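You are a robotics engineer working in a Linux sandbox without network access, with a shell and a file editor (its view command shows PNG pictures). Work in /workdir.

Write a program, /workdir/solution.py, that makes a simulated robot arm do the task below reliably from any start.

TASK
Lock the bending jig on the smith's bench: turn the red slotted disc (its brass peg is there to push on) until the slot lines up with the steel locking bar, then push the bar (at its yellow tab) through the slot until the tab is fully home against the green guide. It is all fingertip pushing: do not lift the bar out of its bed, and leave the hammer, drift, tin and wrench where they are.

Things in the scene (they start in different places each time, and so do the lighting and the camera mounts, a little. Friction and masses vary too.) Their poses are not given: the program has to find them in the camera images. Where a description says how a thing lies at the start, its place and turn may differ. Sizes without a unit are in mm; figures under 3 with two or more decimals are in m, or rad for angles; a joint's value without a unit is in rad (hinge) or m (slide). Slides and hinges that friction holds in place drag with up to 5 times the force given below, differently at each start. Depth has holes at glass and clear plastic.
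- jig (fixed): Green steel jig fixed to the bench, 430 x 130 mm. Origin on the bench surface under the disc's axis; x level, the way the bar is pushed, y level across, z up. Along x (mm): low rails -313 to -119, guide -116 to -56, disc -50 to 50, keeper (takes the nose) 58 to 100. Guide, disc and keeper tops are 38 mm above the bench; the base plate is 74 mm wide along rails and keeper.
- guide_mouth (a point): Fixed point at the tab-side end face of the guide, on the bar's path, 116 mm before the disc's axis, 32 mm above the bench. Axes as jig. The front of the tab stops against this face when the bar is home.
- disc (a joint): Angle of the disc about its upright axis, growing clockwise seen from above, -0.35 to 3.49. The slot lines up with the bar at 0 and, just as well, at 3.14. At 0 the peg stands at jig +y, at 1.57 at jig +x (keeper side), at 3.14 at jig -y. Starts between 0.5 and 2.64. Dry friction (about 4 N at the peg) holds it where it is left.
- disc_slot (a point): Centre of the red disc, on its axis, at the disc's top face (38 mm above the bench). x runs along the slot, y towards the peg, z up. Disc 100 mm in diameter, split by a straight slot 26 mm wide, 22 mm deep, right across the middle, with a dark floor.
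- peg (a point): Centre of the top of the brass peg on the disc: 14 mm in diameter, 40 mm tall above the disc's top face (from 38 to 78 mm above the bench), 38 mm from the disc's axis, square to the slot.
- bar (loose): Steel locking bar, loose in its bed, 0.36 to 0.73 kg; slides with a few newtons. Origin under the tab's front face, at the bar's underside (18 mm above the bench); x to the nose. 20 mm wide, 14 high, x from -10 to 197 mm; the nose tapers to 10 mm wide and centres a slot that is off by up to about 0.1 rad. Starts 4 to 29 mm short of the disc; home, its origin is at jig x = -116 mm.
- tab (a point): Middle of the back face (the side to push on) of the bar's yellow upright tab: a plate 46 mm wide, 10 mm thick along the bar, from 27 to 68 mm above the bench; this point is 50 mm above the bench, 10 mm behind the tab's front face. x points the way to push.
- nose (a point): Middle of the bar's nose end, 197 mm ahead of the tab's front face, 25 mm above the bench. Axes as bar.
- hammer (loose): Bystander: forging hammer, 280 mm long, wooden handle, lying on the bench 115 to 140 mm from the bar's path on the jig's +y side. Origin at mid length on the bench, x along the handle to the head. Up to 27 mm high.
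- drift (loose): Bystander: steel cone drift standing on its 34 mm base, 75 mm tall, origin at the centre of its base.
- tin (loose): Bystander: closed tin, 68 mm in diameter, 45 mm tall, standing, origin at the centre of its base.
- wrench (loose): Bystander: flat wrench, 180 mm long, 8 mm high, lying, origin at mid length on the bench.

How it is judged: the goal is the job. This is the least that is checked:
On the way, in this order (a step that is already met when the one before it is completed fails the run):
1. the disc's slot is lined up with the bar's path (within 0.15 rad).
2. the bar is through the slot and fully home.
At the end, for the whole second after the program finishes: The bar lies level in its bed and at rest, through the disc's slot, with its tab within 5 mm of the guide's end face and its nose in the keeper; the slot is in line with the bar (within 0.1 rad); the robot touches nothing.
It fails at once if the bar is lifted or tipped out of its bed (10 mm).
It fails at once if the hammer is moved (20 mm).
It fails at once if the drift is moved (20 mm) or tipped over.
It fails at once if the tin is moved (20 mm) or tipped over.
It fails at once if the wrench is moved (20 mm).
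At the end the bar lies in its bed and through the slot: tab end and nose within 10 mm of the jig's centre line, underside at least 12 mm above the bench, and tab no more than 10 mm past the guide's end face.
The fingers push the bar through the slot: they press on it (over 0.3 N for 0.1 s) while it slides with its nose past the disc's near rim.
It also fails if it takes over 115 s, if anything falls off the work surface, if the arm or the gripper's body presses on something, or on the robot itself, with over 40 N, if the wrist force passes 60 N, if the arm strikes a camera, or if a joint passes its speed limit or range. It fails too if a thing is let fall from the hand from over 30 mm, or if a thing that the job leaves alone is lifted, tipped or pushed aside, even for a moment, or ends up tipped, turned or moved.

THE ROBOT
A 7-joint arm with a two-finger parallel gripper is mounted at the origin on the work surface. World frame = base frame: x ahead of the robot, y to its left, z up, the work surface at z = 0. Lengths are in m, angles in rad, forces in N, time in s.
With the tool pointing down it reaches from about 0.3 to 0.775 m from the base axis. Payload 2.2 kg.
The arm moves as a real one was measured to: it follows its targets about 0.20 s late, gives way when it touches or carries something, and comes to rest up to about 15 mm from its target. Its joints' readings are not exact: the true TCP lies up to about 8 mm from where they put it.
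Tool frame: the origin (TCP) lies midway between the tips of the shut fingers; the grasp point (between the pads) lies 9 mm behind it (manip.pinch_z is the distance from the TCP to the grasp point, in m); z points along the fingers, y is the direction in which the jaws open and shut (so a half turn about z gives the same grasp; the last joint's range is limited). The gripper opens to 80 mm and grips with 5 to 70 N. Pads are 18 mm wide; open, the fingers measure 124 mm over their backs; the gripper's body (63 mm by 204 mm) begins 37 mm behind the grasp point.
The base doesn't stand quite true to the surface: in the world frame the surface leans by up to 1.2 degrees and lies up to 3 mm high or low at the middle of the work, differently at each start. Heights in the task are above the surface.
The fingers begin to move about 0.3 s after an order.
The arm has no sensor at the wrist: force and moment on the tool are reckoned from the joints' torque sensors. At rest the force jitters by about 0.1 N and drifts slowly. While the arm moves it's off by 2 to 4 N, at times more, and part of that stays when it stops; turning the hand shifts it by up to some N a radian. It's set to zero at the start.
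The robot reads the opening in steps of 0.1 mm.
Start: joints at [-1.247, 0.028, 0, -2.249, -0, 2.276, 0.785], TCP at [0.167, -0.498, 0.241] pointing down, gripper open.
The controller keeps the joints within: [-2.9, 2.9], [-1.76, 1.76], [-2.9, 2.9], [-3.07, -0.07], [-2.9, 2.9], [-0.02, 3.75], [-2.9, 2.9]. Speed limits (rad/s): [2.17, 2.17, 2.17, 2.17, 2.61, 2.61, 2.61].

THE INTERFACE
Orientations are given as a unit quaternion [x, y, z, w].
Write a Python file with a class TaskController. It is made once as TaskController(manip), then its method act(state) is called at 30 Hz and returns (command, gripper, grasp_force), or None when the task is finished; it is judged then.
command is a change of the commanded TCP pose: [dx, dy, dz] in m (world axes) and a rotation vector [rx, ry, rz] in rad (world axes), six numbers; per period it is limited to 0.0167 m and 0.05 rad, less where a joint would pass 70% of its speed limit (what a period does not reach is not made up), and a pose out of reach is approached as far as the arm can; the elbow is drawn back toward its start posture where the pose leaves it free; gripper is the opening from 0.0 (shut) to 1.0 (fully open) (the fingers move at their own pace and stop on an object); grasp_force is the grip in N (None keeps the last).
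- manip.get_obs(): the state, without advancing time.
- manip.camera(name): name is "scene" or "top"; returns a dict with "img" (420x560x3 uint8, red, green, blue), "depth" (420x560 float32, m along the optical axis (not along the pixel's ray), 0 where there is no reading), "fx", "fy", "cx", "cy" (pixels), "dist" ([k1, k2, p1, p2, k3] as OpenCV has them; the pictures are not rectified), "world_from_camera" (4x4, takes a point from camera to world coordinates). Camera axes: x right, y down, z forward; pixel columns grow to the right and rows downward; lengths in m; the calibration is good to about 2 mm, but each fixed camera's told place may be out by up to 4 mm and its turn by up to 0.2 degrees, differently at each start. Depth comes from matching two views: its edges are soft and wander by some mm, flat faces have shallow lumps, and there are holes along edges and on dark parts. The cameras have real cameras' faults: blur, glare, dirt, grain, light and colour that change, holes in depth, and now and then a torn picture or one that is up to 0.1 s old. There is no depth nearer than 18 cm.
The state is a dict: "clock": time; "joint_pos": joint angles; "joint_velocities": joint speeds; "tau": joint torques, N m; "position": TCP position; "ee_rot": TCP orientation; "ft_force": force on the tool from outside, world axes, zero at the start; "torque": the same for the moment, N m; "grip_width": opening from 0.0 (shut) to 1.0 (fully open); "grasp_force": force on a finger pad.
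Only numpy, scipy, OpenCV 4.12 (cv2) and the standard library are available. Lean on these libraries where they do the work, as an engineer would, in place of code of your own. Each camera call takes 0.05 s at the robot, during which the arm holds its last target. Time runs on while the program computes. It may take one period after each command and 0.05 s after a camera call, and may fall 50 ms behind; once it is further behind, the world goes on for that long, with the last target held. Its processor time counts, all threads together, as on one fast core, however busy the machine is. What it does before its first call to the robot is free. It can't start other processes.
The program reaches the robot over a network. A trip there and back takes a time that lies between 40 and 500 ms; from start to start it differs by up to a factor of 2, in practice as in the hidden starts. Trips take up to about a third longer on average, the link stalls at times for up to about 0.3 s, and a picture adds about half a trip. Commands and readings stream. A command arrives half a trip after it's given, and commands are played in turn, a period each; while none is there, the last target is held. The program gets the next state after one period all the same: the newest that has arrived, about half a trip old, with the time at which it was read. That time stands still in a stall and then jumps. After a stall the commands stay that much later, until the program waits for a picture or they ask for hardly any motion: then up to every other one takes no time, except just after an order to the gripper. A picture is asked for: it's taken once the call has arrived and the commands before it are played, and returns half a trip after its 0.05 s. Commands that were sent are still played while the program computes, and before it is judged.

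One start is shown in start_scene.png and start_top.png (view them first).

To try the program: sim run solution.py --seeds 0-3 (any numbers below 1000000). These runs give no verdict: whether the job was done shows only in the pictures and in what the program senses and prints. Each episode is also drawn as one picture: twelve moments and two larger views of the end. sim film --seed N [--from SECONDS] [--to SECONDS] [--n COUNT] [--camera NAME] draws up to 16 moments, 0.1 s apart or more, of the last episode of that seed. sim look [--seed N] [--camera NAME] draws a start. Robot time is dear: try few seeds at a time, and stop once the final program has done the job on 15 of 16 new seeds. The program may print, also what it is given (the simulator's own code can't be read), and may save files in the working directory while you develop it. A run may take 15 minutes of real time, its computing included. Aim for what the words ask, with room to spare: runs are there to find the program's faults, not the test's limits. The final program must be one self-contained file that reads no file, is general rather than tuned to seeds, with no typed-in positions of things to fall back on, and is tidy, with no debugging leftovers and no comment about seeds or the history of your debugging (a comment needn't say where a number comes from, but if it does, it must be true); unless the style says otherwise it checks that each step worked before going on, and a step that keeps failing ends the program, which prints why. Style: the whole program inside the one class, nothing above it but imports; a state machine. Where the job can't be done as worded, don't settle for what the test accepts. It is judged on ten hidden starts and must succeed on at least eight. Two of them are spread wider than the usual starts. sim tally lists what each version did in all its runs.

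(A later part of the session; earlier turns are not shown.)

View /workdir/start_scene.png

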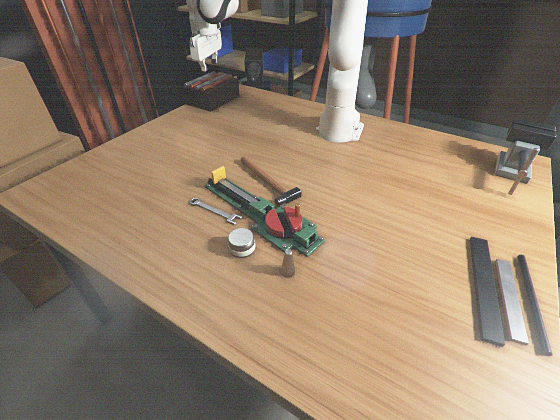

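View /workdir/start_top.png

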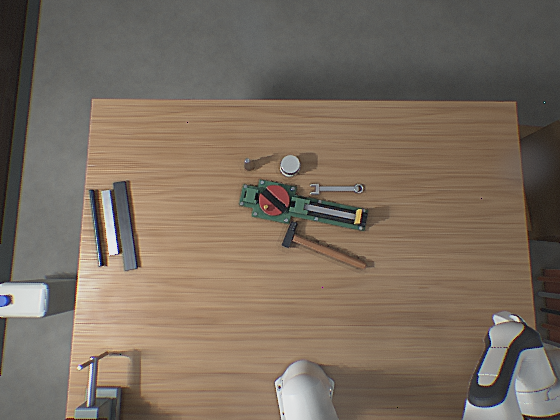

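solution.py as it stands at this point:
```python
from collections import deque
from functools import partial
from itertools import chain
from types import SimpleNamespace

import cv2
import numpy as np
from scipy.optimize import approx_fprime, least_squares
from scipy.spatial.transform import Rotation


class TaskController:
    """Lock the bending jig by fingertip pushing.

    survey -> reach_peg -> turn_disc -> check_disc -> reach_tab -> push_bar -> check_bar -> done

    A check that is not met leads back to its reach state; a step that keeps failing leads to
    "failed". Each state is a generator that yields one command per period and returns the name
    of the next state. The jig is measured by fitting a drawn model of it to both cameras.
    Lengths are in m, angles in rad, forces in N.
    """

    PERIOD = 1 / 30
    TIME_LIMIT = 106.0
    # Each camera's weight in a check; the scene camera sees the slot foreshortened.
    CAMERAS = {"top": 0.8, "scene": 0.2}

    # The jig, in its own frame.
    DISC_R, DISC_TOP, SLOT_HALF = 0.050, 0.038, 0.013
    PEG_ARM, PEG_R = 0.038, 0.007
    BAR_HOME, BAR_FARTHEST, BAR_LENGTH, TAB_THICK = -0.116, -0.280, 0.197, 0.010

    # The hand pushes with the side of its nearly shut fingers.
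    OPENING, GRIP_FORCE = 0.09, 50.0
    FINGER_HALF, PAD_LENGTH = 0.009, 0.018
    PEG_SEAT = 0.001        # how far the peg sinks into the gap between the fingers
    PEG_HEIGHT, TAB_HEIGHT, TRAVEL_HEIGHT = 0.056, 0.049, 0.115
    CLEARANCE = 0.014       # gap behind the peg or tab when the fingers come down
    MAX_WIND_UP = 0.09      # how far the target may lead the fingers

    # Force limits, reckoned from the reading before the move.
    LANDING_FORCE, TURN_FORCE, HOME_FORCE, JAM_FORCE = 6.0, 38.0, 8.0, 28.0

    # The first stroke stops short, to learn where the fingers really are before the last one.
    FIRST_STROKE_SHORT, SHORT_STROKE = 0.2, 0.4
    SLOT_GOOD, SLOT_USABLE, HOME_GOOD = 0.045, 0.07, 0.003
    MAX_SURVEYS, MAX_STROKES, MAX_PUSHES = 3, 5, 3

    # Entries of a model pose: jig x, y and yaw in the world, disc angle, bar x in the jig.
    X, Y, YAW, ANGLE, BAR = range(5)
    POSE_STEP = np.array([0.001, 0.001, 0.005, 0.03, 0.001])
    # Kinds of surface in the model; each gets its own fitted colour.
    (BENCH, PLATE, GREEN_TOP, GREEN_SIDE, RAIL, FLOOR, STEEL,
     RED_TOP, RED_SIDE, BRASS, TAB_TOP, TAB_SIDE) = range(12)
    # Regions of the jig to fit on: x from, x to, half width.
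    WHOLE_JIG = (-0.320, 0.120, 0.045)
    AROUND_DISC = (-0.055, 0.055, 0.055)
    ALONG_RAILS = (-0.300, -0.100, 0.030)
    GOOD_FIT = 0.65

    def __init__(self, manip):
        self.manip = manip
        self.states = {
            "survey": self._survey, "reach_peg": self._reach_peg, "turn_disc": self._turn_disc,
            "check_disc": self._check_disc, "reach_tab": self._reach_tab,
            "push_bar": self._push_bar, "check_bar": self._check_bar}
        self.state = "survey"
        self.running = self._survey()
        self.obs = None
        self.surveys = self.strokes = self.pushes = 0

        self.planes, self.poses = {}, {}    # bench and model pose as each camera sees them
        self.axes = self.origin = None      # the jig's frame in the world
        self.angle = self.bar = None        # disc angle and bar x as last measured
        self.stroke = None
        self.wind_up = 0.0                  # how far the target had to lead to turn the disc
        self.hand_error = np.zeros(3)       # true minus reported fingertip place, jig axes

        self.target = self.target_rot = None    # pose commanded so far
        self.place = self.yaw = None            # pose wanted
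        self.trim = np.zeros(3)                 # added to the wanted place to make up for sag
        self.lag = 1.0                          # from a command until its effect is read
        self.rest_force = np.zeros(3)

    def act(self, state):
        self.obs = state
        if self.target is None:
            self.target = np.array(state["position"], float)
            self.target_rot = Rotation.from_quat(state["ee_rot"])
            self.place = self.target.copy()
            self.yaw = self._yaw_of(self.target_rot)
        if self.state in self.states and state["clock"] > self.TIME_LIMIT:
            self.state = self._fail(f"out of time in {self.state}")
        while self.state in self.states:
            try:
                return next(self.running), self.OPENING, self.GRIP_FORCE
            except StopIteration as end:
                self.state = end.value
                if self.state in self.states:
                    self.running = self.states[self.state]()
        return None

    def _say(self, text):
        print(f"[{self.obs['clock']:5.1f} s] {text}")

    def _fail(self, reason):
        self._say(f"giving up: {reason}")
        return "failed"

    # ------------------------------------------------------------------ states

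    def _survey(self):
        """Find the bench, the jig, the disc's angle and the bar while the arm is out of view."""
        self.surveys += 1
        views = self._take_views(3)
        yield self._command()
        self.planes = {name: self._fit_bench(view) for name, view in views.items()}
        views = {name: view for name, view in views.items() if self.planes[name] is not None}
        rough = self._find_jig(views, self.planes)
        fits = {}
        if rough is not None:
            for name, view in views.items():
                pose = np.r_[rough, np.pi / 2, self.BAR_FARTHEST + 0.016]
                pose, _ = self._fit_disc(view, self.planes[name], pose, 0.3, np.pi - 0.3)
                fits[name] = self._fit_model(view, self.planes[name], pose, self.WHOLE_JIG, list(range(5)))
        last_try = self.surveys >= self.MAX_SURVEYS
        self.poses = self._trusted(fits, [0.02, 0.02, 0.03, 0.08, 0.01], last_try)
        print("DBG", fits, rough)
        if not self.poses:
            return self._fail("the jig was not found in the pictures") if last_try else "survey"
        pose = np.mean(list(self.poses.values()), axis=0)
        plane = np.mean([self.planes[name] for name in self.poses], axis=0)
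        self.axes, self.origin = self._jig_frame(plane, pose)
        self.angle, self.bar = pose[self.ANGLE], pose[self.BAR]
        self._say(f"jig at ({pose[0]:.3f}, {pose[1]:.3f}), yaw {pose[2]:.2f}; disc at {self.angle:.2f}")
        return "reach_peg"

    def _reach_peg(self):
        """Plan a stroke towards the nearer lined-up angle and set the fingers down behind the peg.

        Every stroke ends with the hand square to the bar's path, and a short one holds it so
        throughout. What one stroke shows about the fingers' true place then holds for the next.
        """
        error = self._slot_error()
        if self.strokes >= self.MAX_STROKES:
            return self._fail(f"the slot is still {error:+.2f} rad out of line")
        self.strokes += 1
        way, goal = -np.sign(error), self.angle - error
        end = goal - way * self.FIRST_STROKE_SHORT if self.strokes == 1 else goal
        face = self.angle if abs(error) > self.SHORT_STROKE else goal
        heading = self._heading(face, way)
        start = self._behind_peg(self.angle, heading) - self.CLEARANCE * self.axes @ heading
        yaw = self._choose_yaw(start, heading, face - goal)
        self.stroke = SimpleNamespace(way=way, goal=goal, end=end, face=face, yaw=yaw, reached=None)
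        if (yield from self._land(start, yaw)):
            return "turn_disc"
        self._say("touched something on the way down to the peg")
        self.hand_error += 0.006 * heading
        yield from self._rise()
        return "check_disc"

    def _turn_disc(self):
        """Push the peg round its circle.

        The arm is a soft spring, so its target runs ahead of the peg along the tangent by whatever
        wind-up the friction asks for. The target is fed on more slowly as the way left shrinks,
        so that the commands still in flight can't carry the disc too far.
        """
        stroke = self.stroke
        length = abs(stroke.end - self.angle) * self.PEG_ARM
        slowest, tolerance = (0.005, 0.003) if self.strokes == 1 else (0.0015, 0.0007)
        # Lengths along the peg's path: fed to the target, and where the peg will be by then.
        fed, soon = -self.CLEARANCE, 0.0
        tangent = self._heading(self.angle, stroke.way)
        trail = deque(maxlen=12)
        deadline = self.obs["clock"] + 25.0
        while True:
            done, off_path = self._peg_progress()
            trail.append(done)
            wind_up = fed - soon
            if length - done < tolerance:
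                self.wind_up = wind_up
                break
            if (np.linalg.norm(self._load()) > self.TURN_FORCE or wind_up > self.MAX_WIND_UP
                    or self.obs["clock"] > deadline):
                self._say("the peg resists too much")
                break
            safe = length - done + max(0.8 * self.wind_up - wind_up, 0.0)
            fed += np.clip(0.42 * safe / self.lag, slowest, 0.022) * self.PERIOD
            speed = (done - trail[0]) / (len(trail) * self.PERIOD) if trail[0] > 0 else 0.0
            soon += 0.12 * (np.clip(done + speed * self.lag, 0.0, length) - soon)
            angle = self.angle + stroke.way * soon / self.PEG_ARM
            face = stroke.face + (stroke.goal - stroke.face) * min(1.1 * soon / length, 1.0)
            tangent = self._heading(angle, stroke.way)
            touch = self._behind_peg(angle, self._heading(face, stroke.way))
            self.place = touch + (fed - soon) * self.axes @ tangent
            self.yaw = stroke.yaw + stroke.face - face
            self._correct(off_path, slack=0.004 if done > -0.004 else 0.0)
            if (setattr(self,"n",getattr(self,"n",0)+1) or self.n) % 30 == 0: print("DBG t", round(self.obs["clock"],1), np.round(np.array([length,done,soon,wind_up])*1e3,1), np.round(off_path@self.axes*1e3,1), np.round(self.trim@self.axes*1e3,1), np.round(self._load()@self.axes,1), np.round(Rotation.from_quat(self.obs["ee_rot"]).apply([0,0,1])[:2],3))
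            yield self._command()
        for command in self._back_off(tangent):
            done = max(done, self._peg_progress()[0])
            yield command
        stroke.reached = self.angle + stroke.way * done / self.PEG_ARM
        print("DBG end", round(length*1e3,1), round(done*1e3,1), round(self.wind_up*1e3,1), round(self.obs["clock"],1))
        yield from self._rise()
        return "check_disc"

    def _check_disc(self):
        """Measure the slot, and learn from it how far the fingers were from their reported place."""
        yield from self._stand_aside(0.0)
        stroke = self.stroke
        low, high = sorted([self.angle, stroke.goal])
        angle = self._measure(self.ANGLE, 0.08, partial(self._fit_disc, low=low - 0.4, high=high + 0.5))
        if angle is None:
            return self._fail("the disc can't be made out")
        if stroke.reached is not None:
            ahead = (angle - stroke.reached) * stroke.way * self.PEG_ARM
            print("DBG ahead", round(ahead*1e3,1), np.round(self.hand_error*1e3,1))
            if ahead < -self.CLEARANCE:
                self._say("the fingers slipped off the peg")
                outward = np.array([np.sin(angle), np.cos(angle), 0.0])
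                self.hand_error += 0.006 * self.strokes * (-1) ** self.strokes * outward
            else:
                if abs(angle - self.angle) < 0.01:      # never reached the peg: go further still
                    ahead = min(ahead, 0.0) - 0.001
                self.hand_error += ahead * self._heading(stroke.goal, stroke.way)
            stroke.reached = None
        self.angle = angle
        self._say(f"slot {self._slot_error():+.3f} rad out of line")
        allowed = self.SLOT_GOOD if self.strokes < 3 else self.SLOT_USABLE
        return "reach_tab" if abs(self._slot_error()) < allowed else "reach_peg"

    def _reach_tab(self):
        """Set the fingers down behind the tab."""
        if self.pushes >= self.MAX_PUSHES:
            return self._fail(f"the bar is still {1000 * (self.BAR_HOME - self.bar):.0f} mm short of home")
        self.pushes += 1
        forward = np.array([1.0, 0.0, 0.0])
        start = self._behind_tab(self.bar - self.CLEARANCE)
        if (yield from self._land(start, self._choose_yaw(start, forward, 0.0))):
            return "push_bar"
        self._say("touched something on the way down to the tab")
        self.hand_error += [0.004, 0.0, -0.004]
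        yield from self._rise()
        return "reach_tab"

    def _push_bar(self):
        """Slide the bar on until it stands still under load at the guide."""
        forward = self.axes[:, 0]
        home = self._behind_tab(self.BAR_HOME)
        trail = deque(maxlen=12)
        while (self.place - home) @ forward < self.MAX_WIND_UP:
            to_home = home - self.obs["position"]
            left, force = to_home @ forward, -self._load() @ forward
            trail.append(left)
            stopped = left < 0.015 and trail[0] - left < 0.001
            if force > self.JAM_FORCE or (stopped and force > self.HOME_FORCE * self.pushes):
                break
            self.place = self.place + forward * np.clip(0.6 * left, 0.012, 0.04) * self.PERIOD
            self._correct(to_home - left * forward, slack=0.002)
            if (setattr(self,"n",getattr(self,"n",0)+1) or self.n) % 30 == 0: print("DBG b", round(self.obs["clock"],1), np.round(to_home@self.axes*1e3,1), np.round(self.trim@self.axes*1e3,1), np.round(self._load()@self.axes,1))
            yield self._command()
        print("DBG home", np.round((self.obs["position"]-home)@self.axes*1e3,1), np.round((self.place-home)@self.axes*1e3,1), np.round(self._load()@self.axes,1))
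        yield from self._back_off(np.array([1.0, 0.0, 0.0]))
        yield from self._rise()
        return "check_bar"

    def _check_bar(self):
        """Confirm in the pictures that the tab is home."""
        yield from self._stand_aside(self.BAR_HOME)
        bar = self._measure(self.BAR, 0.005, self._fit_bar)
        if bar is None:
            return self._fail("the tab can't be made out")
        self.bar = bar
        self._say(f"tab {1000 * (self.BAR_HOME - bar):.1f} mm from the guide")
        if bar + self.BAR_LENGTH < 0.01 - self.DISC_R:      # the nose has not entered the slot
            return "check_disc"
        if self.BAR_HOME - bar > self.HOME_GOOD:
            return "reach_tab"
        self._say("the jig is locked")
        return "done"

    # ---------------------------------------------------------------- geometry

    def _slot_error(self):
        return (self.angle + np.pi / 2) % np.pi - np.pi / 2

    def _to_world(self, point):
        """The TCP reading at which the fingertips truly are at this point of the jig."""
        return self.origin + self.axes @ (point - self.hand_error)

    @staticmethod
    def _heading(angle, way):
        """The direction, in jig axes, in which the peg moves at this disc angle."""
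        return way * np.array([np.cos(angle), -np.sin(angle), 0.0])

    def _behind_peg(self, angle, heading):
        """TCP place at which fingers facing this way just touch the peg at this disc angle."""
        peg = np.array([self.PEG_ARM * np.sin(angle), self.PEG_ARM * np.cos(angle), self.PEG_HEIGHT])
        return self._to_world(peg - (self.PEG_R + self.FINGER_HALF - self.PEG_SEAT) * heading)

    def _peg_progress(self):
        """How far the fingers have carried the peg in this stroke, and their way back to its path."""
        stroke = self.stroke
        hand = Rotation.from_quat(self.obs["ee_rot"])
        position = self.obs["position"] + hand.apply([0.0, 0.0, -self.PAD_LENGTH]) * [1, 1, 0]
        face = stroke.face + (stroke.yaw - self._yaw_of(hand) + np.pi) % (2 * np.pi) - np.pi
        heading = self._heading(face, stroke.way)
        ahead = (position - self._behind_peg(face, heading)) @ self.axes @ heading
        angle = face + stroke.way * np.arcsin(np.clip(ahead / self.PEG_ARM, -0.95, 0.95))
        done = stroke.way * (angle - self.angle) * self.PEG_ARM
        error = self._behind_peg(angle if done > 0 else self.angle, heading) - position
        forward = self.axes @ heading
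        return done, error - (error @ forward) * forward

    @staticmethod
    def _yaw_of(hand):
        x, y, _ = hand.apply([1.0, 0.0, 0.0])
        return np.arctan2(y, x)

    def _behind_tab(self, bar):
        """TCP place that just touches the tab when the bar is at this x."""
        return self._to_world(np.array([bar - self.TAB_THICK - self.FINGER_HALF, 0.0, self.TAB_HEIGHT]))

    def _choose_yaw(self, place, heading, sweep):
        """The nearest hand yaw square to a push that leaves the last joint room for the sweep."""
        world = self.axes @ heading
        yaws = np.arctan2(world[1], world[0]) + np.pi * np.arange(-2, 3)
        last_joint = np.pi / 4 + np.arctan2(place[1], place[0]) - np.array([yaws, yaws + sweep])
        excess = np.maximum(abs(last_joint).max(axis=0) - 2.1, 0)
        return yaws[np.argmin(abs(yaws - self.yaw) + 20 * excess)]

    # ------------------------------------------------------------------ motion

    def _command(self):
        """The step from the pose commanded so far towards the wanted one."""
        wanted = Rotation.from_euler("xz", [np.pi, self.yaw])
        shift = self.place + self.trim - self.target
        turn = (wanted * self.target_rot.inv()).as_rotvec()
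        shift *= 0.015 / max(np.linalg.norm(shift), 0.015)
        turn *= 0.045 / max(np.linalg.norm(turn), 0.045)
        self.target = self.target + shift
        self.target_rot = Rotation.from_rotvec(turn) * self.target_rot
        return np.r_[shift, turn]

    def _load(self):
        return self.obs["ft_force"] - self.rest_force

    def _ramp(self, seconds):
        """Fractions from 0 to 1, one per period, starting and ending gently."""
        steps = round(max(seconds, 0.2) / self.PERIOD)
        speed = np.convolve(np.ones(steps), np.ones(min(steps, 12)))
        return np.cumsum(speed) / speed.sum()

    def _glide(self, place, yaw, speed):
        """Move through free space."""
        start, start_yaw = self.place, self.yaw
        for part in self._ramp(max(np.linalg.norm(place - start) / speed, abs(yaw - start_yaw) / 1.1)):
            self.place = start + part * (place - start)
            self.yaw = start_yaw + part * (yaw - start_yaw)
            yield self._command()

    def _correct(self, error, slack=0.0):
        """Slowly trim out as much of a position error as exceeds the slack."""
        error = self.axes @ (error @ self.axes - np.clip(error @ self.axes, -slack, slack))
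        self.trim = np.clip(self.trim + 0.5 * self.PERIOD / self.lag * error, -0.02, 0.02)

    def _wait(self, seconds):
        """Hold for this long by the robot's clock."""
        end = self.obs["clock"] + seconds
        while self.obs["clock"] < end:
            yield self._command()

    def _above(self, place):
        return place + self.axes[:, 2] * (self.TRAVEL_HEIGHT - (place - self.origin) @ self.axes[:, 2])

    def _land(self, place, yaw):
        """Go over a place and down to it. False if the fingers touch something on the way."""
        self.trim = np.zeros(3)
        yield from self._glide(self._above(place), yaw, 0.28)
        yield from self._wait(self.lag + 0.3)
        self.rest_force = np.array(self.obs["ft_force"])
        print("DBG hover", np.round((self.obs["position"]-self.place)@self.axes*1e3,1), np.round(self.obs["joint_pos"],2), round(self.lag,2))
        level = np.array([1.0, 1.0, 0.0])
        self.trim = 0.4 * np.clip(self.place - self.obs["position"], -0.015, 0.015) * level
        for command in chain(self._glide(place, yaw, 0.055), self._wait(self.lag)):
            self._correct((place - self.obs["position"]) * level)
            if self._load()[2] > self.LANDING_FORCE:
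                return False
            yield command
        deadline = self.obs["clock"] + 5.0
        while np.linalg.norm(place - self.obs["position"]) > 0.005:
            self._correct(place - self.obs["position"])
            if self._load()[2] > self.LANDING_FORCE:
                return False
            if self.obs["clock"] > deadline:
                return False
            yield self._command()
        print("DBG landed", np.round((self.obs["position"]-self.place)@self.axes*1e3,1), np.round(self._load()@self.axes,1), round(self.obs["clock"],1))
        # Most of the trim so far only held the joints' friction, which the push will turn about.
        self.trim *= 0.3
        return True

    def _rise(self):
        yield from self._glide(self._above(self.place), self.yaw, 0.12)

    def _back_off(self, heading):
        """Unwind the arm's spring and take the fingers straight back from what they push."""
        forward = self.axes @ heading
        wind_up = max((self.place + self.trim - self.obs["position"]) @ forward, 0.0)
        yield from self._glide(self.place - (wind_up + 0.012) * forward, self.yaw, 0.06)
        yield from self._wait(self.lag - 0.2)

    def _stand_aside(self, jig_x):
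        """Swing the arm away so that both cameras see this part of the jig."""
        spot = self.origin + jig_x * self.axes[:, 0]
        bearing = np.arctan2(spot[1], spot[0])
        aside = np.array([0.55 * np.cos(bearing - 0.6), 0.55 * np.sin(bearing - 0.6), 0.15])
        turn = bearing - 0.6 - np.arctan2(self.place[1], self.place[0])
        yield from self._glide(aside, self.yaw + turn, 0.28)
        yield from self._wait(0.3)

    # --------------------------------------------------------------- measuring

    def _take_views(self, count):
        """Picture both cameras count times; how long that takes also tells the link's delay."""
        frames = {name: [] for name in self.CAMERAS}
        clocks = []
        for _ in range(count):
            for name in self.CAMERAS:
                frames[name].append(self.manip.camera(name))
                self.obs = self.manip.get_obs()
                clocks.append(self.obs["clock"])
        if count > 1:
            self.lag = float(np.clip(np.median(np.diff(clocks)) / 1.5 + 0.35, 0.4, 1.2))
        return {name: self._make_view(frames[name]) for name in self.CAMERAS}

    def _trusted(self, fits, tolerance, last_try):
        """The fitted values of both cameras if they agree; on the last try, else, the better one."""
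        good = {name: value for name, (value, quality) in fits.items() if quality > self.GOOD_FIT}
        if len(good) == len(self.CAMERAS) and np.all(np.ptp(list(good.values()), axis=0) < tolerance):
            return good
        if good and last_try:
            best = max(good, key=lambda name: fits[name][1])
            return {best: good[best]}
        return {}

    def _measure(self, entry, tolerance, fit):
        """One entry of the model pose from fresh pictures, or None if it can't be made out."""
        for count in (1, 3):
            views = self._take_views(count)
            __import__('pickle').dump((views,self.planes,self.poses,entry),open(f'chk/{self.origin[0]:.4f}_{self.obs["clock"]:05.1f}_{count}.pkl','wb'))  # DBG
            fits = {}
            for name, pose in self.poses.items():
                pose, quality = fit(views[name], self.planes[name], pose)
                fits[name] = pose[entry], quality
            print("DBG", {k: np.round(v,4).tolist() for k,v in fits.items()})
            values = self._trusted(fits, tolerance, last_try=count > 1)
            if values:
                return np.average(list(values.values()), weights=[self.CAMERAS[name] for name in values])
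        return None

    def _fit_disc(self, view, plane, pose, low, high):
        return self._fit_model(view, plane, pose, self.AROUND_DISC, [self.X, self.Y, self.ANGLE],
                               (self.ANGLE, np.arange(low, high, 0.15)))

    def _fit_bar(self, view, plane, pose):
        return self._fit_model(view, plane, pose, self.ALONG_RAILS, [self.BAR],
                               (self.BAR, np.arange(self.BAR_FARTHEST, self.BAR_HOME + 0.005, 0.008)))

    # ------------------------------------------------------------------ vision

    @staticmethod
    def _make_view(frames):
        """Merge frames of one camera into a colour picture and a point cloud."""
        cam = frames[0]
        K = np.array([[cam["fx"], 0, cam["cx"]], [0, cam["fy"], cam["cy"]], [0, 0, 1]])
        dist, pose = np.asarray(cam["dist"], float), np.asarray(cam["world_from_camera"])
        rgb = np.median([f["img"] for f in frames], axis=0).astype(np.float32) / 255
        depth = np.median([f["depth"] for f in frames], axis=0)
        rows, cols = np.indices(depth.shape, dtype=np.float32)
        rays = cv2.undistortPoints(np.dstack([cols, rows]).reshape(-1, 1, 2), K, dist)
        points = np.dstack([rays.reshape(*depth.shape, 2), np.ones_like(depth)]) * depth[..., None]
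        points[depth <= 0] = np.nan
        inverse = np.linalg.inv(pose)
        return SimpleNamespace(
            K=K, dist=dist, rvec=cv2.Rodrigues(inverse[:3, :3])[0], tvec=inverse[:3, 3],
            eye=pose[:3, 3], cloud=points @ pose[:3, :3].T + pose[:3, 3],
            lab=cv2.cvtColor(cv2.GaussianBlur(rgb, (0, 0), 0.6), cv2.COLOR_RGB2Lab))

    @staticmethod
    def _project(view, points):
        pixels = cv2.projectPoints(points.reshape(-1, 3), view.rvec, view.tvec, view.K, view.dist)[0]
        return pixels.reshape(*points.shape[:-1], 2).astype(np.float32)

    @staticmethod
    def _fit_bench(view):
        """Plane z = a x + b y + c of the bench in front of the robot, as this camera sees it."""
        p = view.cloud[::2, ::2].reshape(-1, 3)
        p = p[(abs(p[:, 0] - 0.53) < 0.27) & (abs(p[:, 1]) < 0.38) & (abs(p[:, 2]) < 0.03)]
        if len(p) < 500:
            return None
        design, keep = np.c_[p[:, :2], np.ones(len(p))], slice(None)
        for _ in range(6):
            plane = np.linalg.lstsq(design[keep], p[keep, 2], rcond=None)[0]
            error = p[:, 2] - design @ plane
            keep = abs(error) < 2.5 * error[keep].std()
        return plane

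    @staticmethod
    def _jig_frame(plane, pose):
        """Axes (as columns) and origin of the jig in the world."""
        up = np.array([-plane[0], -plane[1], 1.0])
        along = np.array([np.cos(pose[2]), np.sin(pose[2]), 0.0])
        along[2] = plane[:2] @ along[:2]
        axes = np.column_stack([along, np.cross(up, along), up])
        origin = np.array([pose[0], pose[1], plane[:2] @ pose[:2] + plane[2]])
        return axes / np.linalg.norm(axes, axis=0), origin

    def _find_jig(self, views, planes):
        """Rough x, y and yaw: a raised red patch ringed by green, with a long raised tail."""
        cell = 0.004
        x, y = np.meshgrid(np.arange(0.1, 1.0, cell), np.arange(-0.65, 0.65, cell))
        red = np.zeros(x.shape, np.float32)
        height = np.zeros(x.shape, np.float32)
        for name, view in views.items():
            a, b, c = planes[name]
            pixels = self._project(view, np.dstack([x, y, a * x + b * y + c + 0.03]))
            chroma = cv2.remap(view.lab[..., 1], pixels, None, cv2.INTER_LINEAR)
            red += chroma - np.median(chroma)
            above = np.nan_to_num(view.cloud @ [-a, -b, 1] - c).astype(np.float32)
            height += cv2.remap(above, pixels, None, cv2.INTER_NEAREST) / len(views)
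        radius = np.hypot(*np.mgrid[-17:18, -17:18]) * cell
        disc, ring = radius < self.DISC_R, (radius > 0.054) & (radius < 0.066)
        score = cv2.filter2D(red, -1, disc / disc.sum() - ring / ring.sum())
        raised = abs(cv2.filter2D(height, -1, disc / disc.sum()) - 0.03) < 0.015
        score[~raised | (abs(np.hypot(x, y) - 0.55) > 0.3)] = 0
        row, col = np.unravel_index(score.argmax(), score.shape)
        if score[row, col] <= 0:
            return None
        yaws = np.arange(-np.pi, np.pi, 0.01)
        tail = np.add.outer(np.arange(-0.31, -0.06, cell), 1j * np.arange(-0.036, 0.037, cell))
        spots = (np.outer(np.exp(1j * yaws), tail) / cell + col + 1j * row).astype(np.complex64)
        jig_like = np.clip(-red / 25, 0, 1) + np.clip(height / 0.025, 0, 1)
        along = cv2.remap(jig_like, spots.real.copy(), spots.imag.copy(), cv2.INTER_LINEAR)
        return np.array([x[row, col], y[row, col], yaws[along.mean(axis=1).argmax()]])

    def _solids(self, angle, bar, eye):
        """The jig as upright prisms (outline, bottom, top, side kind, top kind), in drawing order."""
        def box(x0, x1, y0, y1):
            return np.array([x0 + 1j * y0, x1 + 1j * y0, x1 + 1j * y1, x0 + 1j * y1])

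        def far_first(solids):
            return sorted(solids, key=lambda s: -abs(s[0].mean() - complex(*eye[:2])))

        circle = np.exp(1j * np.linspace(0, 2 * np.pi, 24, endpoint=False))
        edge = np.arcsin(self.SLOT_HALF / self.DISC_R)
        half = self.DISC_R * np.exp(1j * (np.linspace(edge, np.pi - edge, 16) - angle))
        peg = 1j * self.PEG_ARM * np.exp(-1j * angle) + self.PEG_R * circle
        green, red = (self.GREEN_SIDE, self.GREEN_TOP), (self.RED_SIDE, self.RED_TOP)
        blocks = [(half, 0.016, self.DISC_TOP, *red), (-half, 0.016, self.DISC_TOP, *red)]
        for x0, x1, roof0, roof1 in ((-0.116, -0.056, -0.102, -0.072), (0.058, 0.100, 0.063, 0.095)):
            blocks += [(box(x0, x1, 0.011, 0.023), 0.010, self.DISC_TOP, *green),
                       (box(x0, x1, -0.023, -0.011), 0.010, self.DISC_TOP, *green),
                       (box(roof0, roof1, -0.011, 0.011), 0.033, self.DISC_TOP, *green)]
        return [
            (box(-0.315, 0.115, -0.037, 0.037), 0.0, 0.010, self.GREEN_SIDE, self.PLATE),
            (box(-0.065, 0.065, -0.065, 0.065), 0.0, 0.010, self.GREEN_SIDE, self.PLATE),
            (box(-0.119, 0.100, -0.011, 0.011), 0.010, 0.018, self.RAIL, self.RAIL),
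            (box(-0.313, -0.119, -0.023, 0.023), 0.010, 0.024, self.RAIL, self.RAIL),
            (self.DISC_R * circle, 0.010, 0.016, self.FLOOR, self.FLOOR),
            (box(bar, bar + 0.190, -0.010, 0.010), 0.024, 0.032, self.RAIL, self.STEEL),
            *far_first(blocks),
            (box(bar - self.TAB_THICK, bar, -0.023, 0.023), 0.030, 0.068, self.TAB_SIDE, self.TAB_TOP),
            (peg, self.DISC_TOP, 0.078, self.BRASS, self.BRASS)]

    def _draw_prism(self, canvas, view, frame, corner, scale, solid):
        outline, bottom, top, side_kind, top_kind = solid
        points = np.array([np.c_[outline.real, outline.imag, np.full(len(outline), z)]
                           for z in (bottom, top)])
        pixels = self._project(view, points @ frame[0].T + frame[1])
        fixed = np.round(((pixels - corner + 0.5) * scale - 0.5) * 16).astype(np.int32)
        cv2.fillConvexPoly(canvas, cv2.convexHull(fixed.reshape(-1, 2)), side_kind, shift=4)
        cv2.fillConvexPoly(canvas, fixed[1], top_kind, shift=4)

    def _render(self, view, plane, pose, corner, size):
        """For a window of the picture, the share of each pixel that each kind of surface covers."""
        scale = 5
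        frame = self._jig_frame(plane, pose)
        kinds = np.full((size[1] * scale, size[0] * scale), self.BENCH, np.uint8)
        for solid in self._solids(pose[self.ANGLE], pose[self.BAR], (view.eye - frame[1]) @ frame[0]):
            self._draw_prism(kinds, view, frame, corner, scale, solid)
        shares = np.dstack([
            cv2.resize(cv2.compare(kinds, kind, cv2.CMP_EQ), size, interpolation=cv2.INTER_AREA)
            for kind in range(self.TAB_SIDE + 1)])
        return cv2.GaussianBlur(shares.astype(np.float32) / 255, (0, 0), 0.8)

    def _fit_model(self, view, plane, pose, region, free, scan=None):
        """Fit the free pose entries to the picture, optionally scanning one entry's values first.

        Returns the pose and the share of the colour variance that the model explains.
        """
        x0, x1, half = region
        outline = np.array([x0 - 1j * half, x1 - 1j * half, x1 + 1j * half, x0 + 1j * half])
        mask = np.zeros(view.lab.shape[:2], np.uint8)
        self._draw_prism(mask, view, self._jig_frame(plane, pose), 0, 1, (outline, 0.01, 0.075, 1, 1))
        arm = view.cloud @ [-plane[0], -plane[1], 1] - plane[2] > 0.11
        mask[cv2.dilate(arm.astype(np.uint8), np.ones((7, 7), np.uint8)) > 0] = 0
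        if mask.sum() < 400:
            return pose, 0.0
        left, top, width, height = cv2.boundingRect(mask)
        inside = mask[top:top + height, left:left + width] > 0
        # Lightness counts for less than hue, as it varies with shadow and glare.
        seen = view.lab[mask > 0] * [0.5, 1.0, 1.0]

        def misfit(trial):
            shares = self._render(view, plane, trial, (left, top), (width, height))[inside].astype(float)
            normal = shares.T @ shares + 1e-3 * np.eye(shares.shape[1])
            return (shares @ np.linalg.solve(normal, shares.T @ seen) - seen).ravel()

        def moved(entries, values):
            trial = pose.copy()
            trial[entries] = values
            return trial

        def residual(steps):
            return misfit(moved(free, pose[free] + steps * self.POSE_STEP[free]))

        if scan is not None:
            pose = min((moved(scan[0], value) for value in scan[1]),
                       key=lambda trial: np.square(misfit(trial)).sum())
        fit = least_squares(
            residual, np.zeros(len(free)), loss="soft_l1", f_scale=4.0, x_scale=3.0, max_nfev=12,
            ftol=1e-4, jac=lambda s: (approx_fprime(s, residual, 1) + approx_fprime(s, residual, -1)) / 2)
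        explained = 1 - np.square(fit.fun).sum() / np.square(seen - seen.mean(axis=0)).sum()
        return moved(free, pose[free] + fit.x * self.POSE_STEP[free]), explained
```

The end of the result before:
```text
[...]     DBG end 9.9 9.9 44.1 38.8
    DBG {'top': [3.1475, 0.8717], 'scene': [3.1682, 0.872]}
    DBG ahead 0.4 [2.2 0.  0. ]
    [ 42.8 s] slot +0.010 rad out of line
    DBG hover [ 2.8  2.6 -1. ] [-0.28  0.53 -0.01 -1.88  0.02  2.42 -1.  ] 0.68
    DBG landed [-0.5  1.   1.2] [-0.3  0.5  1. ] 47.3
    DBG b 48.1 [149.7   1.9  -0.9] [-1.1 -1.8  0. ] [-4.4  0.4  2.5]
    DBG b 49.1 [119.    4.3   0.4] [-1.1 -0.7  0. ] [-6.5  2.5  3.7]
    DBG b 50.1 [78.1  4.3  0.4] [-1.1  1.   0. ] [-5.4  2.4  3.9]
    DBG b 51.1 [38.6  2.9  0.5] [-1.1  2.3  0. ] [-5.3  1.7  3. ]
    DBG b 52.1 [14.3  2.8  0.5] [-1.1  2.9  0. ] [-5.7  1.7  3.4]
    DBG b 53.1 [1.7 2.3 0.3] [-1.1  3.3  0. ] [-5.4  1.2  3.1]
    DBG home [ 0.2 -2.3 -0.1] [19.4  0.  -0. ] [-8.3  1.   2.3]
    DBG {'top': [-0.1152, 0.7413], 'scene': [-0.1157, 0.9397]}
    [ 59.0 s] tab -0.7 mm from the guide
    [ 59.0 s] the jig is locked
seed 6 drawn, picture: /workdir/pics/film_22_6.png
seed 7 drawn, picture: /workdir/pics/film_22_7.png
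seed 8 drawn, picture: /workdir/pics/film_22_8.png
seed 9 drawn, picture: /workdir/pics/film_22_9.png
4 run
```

```bash
cd /workdir; cat > ts.py <<'E'
import pickle,numpy as np,glob,cv2,copy
from solution import TaskController
from scipy.spatial.transform import Rotation as R
np.set_printoptions(suppress=True,precision=3,linewidth=200)
s=TaskController(None);ims=[]
for f in sorted(glob.glob('chk/*'),key=lambda f:-__import__('os').path.getmtime(f))[:11]:
    V,P,poses,e=pickle.load(open(f,'rb'));col=[]
    for c in V:
        u=s._project(V[c],np.r_[poses[c][:2],.03][None])[0].astype(int)-([35,55] if c=='top' else [100,70])
        col.append((cv2.cvtColor(V[c].lab,cv2.COLOR_Lab2BGR)*255).astype(np.uint8)[u[1]:u[1]+110,u[0]:u[0]+150])
    ims.append(np.vstack(col))
cv2.imwrite('pics/chk.png',cv2.resize(np.vstack([np.hstack(ims[:5]),np.hstack(ims[5:10])]),None,fx=2.5,fy=2.5,interpolation=cv2.INTER_CUBIC))
def survey(D):
    V={c:s._make_view(D[c][:3]) for c in s.CAMERAS};P={c:s._fit_bench(V[c]) for c in V};r=s._find_jig(V,P);o={}
    for c in V:
        p,_=s._fit_disc(V[c],P[c],np.r_[r,1.57,-.264],.3,2.84);o[c]=s._fit_model(V[c],P[c],p,s.WHOLE_JIG,list(range(5)))
    return o,V
for k in (1,2,5,6):
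    D=pickle.load(open(f'data/g{k}.pkl','rb'));ref,V=survey(D)
    for mode in ('haze top','haze scene','torn','turn'):
        E=copy.deepcopy(D)
        for c in V:
            u=s._project(V[c],np.r_[ref[c][0][:2],.03][None])[0];y,x=np.indices((420,560))
            for i,f in enumerate(E[c]):
                if mode=='haze '+c:
                    a=.8*np.exp(-((x-u[0]-8)**2+(y-u[1])**2)/(2*22**2))[...,None]
                    f['img']=((1-a)*f['img']+a*np.array([130,115,100])).astype(np.uint8)
                if mode=='torn' and i==1:
                    for key in('img','depth'): f[key][int(u[1]):]=np.roll(f[key][int(u[1]):],9,1)
                if mode=='turn':
                    T=np.eye(4);T[:3,:3]=R.from_euler('z',.5*(-1)**k).as_matrix();T[:3,3]=np.array([.58,0,0])-T[:3,:3]@[.55,0,0];f['world_from_camera']=T@f['world_from_camera']
        o,_=survey(E)
        print(k,mode.ljust(10),*[f"{o[c][0]-ref[c][0]} q={o[c][1]:.2f}" for c in o])
E
python3 ts.py
```

View /workdir/pics/chk.png

```text
1 haze top   [ 0.     0.    -0.     0.003 -0.   ] q=0.81 [-0.    -0.     0.004  0.003  0.   ] q=0.88
1 haze scene [0. 0. 0. 0. 0.] q=0.89 [-0.     0.     0.003  0.012  0.   ] q=0.81
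1 torn       [-0.    -0.    -0.     0.001  0.   ] q=0.89 [-0.    -0.     0.001  0.    -0.   ] q=0.88
1 turn       [ 0.083  0.011 -0.5    0.004 -0.   ] q=0.89 [ 0.08   0.007 -0.497  0.004  0.   ] q=0.88
2 haze top   [ 0.    -0.    -0.001 -0.003  0.001] q=0.82 [-0.    -0.    -0.    -0.003 -0.001] q=0.91
2 haze scene [0. 0. 0. 0. 0.] q=0.90 [-0.     0.     0.001 -0.    -0.   ] q=0.88
2 torn       [ 0.    -0.     0.001  0.004  0.   ] q=0.90 [ 0.    -0.    -0.    -0.001  0.   ] q=0.91
2 turn       [ 0.018  0.016  0.5   -0.     0.   ] q=0.90 [ 0.019  0.013  0.5   -0.003  0.   ] q=0.91
5 haze top   [-0.    -0.     0.001  0.005  0.   ] q=0.81 [ 0.  0. -0.  0.  0.] q=0.88
5 haze scene [0. 0. 0. 0. 0.] q=0.89 [ 0.    -0.    -0.     0.007  0.   ] q=0.85
5 torn       [-0.     0.     0.001  0.001 -0.   ] q=0.89 [-0.     0.     0.001 -0.004  0.   ] q=0.88
5 turn       [ 0.04  -0.043 -0.5   -0.    -0.   ] q=0.89 [ 0.04  -0.046 -0.501 -0.    -0.   ] q=0.88
6 haze top   [-0.    -0.     0.     0.005  0.   ] q=0.80 [-0.     0.     0.001  0.002  0.   ] q=0.82
6 haze scene [0. 0. 0. 0. 0.] q=0.87 [ 0.     0.     0.001  0.008 -0.   ] q=0.78
6 torn       [-0.    -0.     0.001 -0.004  0.   ] q=0.86 [-0.     0.     0.001  0.004 -0.   ] q=0.82
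6 turn       [ 0.005  0.044  0.5   -0.    -0.   ] q=0.87 [ 0.005  0.045  0.501  0.002 -0.   ] q=0.82
```

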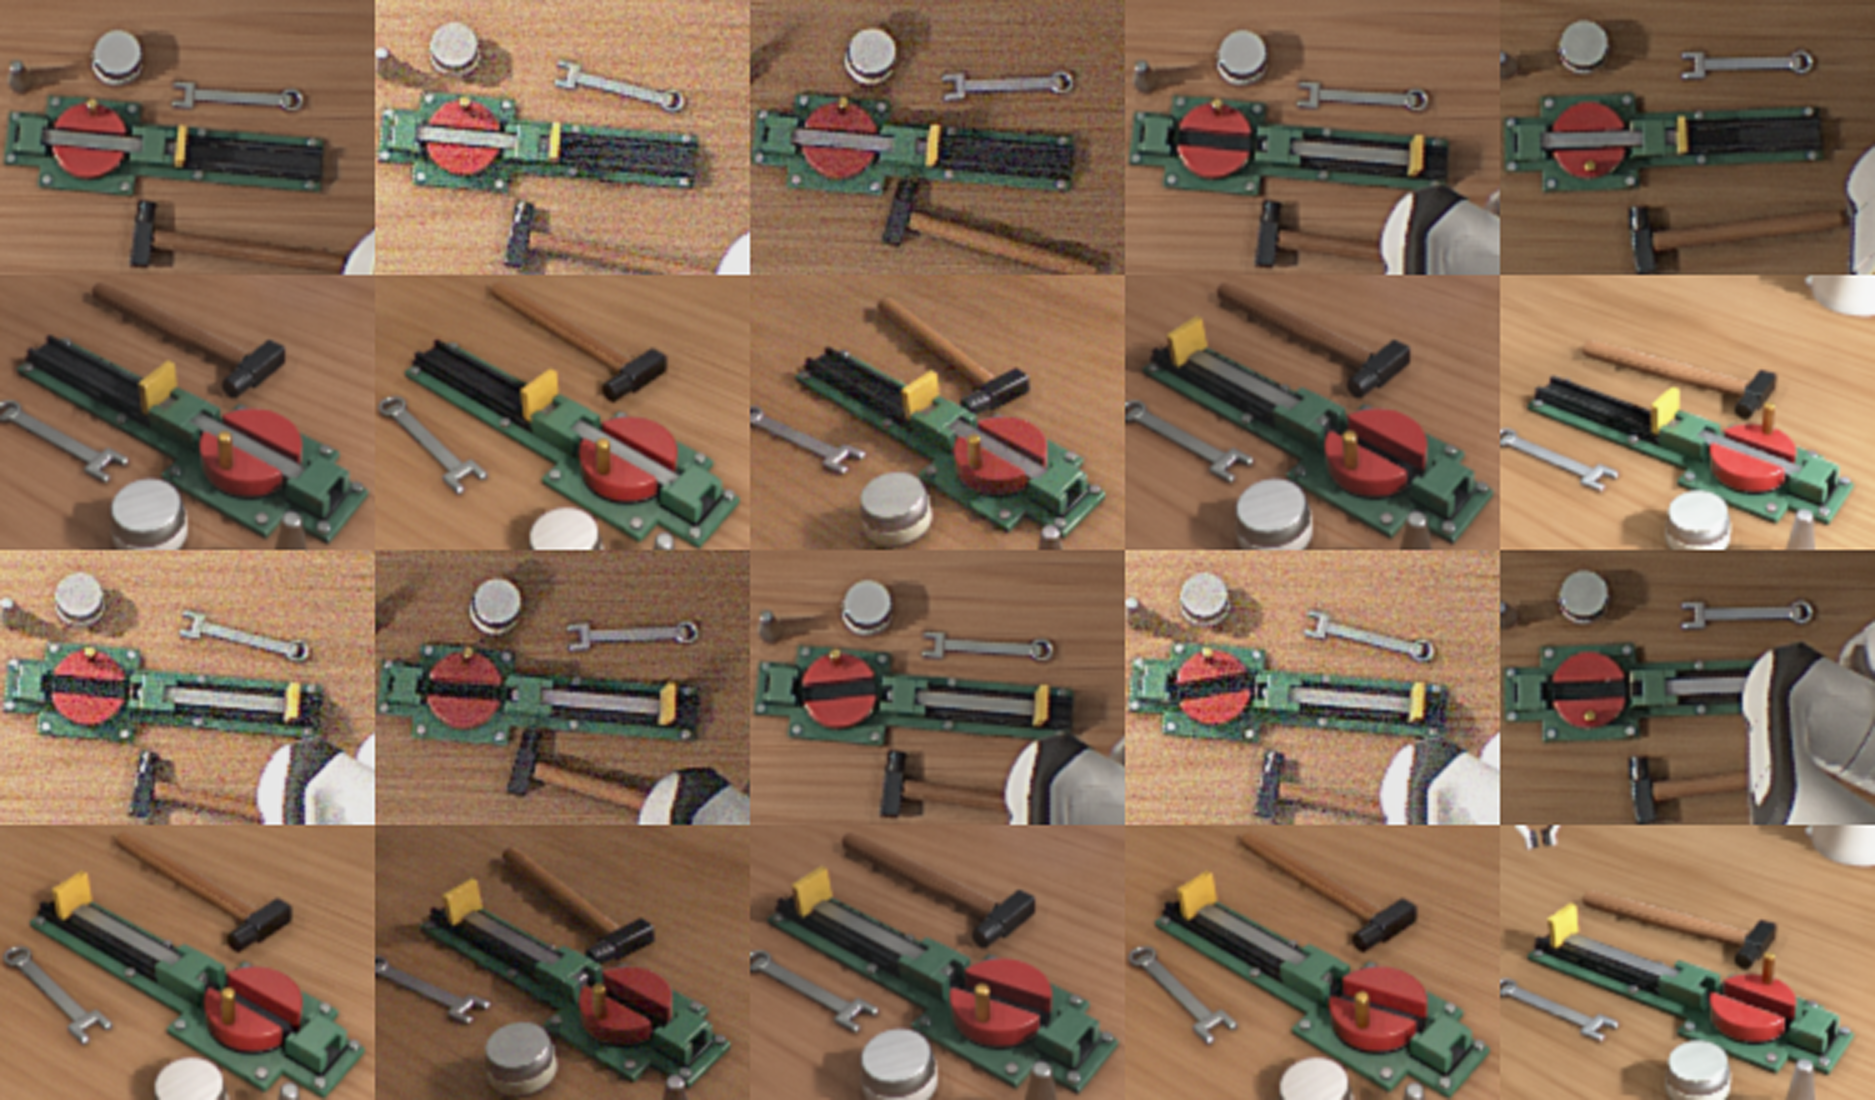

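```bash
cd /workdir; sed -i 's/slowest, 0.022)/slowest, 0.017)/; s/GOOD_FIT = 0.65/GOOD_FIT = 0.6/; /__import__/d' solution.py
inj(){ cp solution.py inj.py; cat >> inj.py <<E

_Base=TaskController
class TaskController(_Base):
    def act(self, st):
        st=dict(st); st['position']=st['position']+np.array([$1])/1000
        return _Base.act(self, st)
E
sim run inj.py --seeds $2 | grep -v "DBG b\|DBG hover\|array" | cut -c1-150; }
inj "3,10,5" 10; inj "-8,-5,-5" 11; inj "9,-3,3" 12
```

```text
seed 10: ran (42.63 s, 2.62 s of it while the program computed)
  peaks (forces smoothed over 0.04 s; joint_speed as a share of its limit): {'wrist_N': 14.05, 'joint_speed': 0.29}
  printed:
    [  3.1 s] jig at (0.617, 0.064), yaw 1.37; disc at 1.59
    DBG landed [-0.3  2.4  0.8] [-0.7 -0.3  1.9] 12.0
    DBG t 12.9 [ 51.3 -11.8   0.    2.4] [ 2.3 -0.1 -1.4] [ 1.4 -1.8 -1. ] [-0.5 -0.8  2.3] [-0.01  -0.006]
    DBG t 13.9 [51.3  5.8  3.2 16.6] [ 0.1 -0.   0.6] [ 2.  -1.8 -1.4] [-1.3  1.5  4.4] [ 0.005 -0.002]
    DBG t 14.9 [51.3  4.7  3.6 32.9] [ 1.5 -0.4  0.2] [ 2.  -1.8 -1.4] [-0.1 11.8  4.8] [-0.031  0.003]
    DBG t 15.9 [51.3 18.1 23.1 31. ] [-1.7  0.5  0.1] [ 2.  -1.8 -1.4] [ 1.  12.5  4.5] [-0.036  0.009]
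    DBG t 16.9 [51.3 31.  36.1 33.6] [-0.6  0.8  0. ] [ 2.  -1.8 -1.4] [6.3 9.  5.5] [-0.021  0.023]
    DBG t 17.9 [51.3 43.2 47.7 30.4] [ 0.1 -0.7 -0.1] [ 2.  -1.8 -1.4] [7.5 4.5 1.8] [-0.01   0.029]
    DBG end 51.3 50.4 33.2 20.5
    DBG {'top': [3.1445, 0.9245], 'scene': [3.1548, 0.8854]}
    DBG ahead 8.7 [0. 0. 0.]
    [ 24.6 s] slot +0.005 rad out of line
    DBG landed [-0.1 -0.   1.4] [-0.3  0.6  0.7] 29.2
    DBG home [-0.8 -1.4 -1.9] [17.9  0.  -0. ] [-8.3 -0.3  3.5]
    DBG {'top': [-0.117, 0.8626], 'scene': [-0.115, 0.9086]}
    [ 40.9 s] tab 0.6 mm from the guide
    [ 40.9 s] the jig is locked
seed 10 drawn, picture: /workdir/pics/film_23_10.png
1 run
seed 11: ran (62.98 s, 3.55 s of it while the program computed)
  peaks (forces smoothed over 0.04 s; joint_speed as a share of its limit): {'wrist_N': 14.31, 'joint_speed': 0.38}
  printed:
    [  4.4 s] jig at (0.600, 0.218), yaw 1.31; disc at 0.83
    DBG landed [-2.   1.9  0.9] [ 2.6  0.9 -0.4] 13.5
    DBG t 14.4 [ 23.8 -12.1   0.    2.4] [0.6 0.5 0.8] [ 1.6 -1.3 -0.6] [ 2.5  1.2 -0.2] [-0.008 -0.01 ]
    DBG t 15.5 [23.8  1.4  0.3 17.2] [0.4 0.4 6.7] [ 1.8 -1.2  2.2] [2.9 0.3 1. ] [-0.009 -0.01 ]
    DBG t 16.5 [23.8  3.4  3.8 24.7] [0.4 0.4 6.2] [ 1.8 -1.2  3.6] [ 8.5 -5.3 -3.7] [0.016 0.002]
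    DBG t 17.5 [23.8 13.5 18.6 17.7] [-0.1 -0.1  6.3] [ 1.8 -1.2  5. ] [ 7.2 -4.4 -6.4] [0.011 0.007]
    DBG end 23.8 23.3 17.0 19.9
    DBG {'top': [0.3029, 0.8703], 'scene': [0.295, 0.8672]}
    DBG ahead -3.4 [0. 0. 0.]
    [ 24.3 s] slot +0.301 rad out of line
    DBG landed [-2.   0.6  1. ] [-0.7  1.6  2.2] 30.0
    DBG t 30.1 [ 11.4 -14.3   0.  -12.3] [-0.  -0.2 -1.3] [ 1.5 -1.5 -0.1] [-0.5  2.   1.9] [-0.008 -0.008]
    DBG t 31.1 [11.4 -8.6  0.   4.5] [ 0.   3.7 -0.2] [ 1.5 -0.6 -0.9] [0.9 1.2 2.2] [-0.007 -0.011]
    DBG t 32.1 [11.4 -1.3  0.  14. ] [0.  2.  5.6] [1.5 0.1 0. ] [ 4.2 -1.2  1.2] [ 0.002 -0.006]
    DBG t 33.1 [11.4 -0.   0.  20.2] [0.  1.4 5.4] [1.5 0.1 0.9] [ 6.7 -2.1 -0.2] [0.01  0.001]
    DBG t 34.1 [11.4  4.7  7.  17.7] [-0.  -0.2  5. ] [1.5 0.1 1.6] [ 6.7 -2.1 -1.2] [0.009 0.001]
    DBG t 35.1 [11.4  6.4  7.3 20.4] [-0.  -0.3  5. ] [1.5 0.1 2.2] [ 8.2 -0.9 -1.2] [0.007 0.002]
    DBG t 36.1 [11.4  8.6  9.9 19.9] [-0.  -0.6  4.9] [1.5 0.1 2.8] [ 8.8 -0.2 -1.6] [0.006 0.003]
    DBG t 37.1 [11.4 10.1 10.8 20.4] [-0.  -0.8  4.9] [1.5 0.1 3.3] [ 8.8  0.5 -2.4] [0.004 0.003]
    DBG end 11.4 11.6 20.6 39.1
    DBG {'top': [-0.0171, 0.9019], 'scene': [-0.0226, 0.878]}
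    DBG ahead 0.5 [3.4 0.  0. ]
    [ 43.5 s] slot -0.018 rad out of line
    DBG landed [-1.2  4.5  1.4] [2.3 0.6 2.2] 48.5
    DBG home [-0.2  1.5  2.1] [30.8 -0.  -0. ] [-8.2  2.5  4.8]
    DBG {'top': [-0.116, 0.8898], 'scene': [-0.1164, 0.9405]}
    [ 61.1 s] tab 0.1 mm from the guide
    [ 61.1 s] the jig is locked
seed 11 drawn, picture: /workdir/pics/film_24_11.png
1 run
seed 12: ran (93.77 s, 3.64 s of it while the program computed)
  peaks (forces smoothed over 0.04 s; joint_speed as a share of its limit): {'wrist_N': 22.0, 'joint_speed': 0.46}
  printed:
    [  3.8 s] jig at (0.643, 0.230), yaw 1.74; disc at 1.91
    DBG landed [-1.2  1.9  0.8] [ 3.2 -0.1 -0.5] 13.3
    DBG t 14.2 [ 39.2 -11.8   0.    2.4] [ 2.9 -1.1 -1. ] [ 1.6 -2.3 -0.8] [ 3.3 -0.1 -0.1] [-0.01  -0.009]
    DBG t 15.2 [39.2  6.5  3.1 16.8] [ 0.5 -0.2  0.5] [ 2.4 -2.6 -1.1] [ 1.2  0.2 -1.1] [ 0.008 -0.   ]
    DBG t 16.2 [39.2 14.4 17.  16. ] [ 1.1 -1.2  0.4] [ 2.4 -2.6 -1.1] [2.8 3.7 2.2] [-0.014  0.009]
    DBG t 17.2 [39.2 14.9 15.5 31.9] [ 0.9 -1.   0.2] [ 2.4 -2.6 -1.1] [4.5 9.5 1.7] [-0.037  0.007]
    DBG t 18.2 [39.2 15.6 15.8 44.7] [ 1.  -1.1  0.1] [ 2.4 -2.6 -1.1] [ 8.3 15.9  2.9] [-0.057  0.005]
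    DBG t 19.2 [39.2 23.7 28.4 42.8] [-1.6  2.2  0. ] [ 2.4 -2.6 -1.1] [12.7 12.8  3.6] [-0.054  0.014]
    DBG t 20.2 [39.2 24.2 23.8 56.5] [-0.7  2.  -0. ] [ 2.4 -2.6 -1.1] [16.2  9.   2.5] [-0.054  0.034]
    DBG t 21.2 [39.2 31.4 33.9 50.6] [-0.9  5.3  0. ] [ 2.4 -1.8 -1.1] [19.3  2.4 -1.4] [-0.041  0.045]
    DBG t 22.2 [39.2 34.9 35.4 55.5] [-1.7  7.1  0. ] [ 2.4 -0.8 -1.1] [18.9  5.1  0.5] [-0.034  0.044]
    DBG end 39.2 36.6 54.2 24.5
    DBG {'top': [2.6317, 0.8922], 'scene': [2.6184, 0.9304]}
    DBG ahead -9.3 [0. 0. 0.]
    [ 29.0 s] slot -0.513 rad out of line
    DBG landed [-1.2  1.5  0.6] [-0.1  0.2 -1.7] 34.6
    DBG t 35.3 [ 19.5 -12.2   0.   -0.4] [ 0. -0. -1.] [ 0.9 -2.4 -0.6] [-0.2  0.  -2. ] [-0.008 -0.008]
    DBG t 36.4 [19.5  1.1  0.5 16.2] [ 1.6 -2.9 -0.5] [ 1.1 -2.8 -0.9] [ 2.8  0.8 -0.8] [-0.006 -0.012]
    DBG t 37.3 [19.5  1.9  2.2 31.4] [ 1.5 -2.7 -0.5] [ 1.1 -2.8 -0.9] [6.8 6.6 1.8] [-0.013  0.004]
    DBG t 38.4 [19.5  2.4  2.6 43.4] [ 1.5 -2.9 -0.9] [ 1.1 -2.8 -0.9] [12.3 11.1  2.2] [-0.029  0.01 ]
    DBG t 39.3 [19.5  5.3  6.9 48.4] [ 1.2 -2.4 -1. ] [ 1.1 -2.8 -0.9] [11.1  7.9  1.3] [-0.034  0.012]
    DBG t 40.4 [19.5 13.6 14.8 46.7] [ 0.6 -2.4 -1.2] [ 1.1 -2.8 -0.9] [15.9  5.8 -1.4] [-0.033  0.033]
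    DBG t 41.4 [19.5 17.8 18.4 45.2] [ 0.2 -2.7 -1.2] [ 1.1 -2.8 -0.9] [18.8  2.1  0.3] [-0.024  0.038]
    DBG t 42.4 [19.5 17.9 18.  46.8] [ 0.1 -2.8 -1.2] [ 1.1 -2.8 -0.9] [19.8  3.2 -1.2] [-0.023  0.038]
    DBG t 43.4 [19.5 17.9 17.8 48.5] [ 0.1 -2.8 -1.3] [ 1.1 -2.8 -0.9] [19.4  3.3 -1.6] [-0.024  0.042]
    DBG t 44.4 [19.5 18.1 18.2 49.8] [ 0.1 -2.7 -1.3] [ 1.1 -2.8 -0.9] [19.7  3.4 -1.6] [-0.026  0.047]
    DBG end 19.5 19.4 49.5 46.9
    DBG {'top': [3.2236, 0.9085], 'scene': [3.2345, 0.9387]}
    DBG ahead 3.3 [9.3 0.  0. ]
    [ 51.2 s] slot +0.084 rad out of line
    DBG landed [-2.   1.   0.7] [0.4 0.1 0.8] 56.6
    DBG t 57.1 [  3.2 -15.8   0.   -5.5] [ 0.   1.3 -1.1] [ 0.3 -2.  -0.4] [0.8 0.7 1.1] [-0.009 -0.006]
    DBG t 58.1 [ 3.2 -0.3  0.  11.5] [ 0.  -1.4 -0.7] [ 0.3 -1.8 -0.9] [-1.5 -0.3  0.2] [-0.01  -0.004]
    DBG t 59.1 [ 3.2  0.7  1.  23.8] [ 0.  -1.5 -0.6] [ 0.3 -1.8 -0.9] [-7.3  0.6  0.5] [-0.007 -0.014]
    DBG t 60.1 [ 3.2  1.3  1.6 30.9] [ 0.  -1.4 -0.6] [ 0.3 -1.8 -0.9] [-12.    1.8   1.3] [-0.005 -0.021]
    DBG t 61.1 [ 3.2  1.7  1.8 35.1] [-0.  -1.4 -0.7] [ 0.3 -1.8 -0.9] [-14.3   2.9   1.8] [-0.003 -0.025]
    DBG t 62.1 [ 3.2  1.9  1.9 37.5] [-0.  -1.4 -0.7] [ 0.3 -1.8 -0.9] [-15.9   3.3   2. ] [-0.002 -0.028]
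    DBG t 63.1 [ 3.2  2.   2.  39. ] [-0.  -1.3 -0.7] [ 0.3 -1.8 -0.9] [-16.5   3.5   2.2] [-0.001 -0.03 ]
    DBG t 64.1 [ 3.2  2.1  2.1 40.4] [-0.  -1.3 -0.7] [ 0.3 -1.8 -0.9] [-17.2   3.6   2.4] [-0.001 -0.031]
    DBG t 65.1 [ 3.2  2.1  2.2 41.8] [-0.  -1.3 -0.7] [ 0.3 -1.8 -0.9] [-17.8   3.6   2.4] [-0.002 -0.032]
    DBG t 66.1 [ 3.2  2.2  2.3 43.3] [-0.  -1.3 -0.7] [ 0.3 -1.8 -0.9] [-18.6   3.7   2.7] [-0.002 -0.033]
    DBG t 67.1 [ 3.2  2.3  2.3 44.7] [-0.  -1.3 -0.8] [ 0.3 -1.8 -0.9] [-19.2   3.8   2.6] [-0.002 -0.034]
    DBG t 68.1 [ 3.2  2.4  2.4 46.1] [-0.  -1.3 -0.8] [ 0.3 -1.8 -0.9] [-19.7   3.8   2.7] [-0.003 -0.036]
    DBG t 69.1 [ 3.2  2.5  2.5 47.5] [-0.  -1.3 -0.8] [ 0.3 -1.8 -0.9] [-20.5   3.9   2.6] [-0.003 -0.037]
    DBG end 3.2 3.2 47.8 71.2
    DBG {'top': [3.1948, 0.9064], 'scene': [3.2153, 0.9377]}
    DBG ahead -2.2 [6. 0. 0.]
    [ 75.4 s] slot +0.057 rad out of line
    DBG landed [0.6 0.2 1.1] [ 0.5  0.5 -1.6] 80.2
    DBG home [-2.2 -2.4 -1.3] [21.  0. -0.] [-8.2  0.7  2.3]
    DBG {'top': [-0.1162, 0.878], 'scene': [-0.1163, 0.9565]}
    [ 91.9 s] tab 0.2 mm from the guide
    [ 91.9 s] the jig is locked
seed 12 drawn, picture: /workdir/pics/film_25_12.png
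1 run
```

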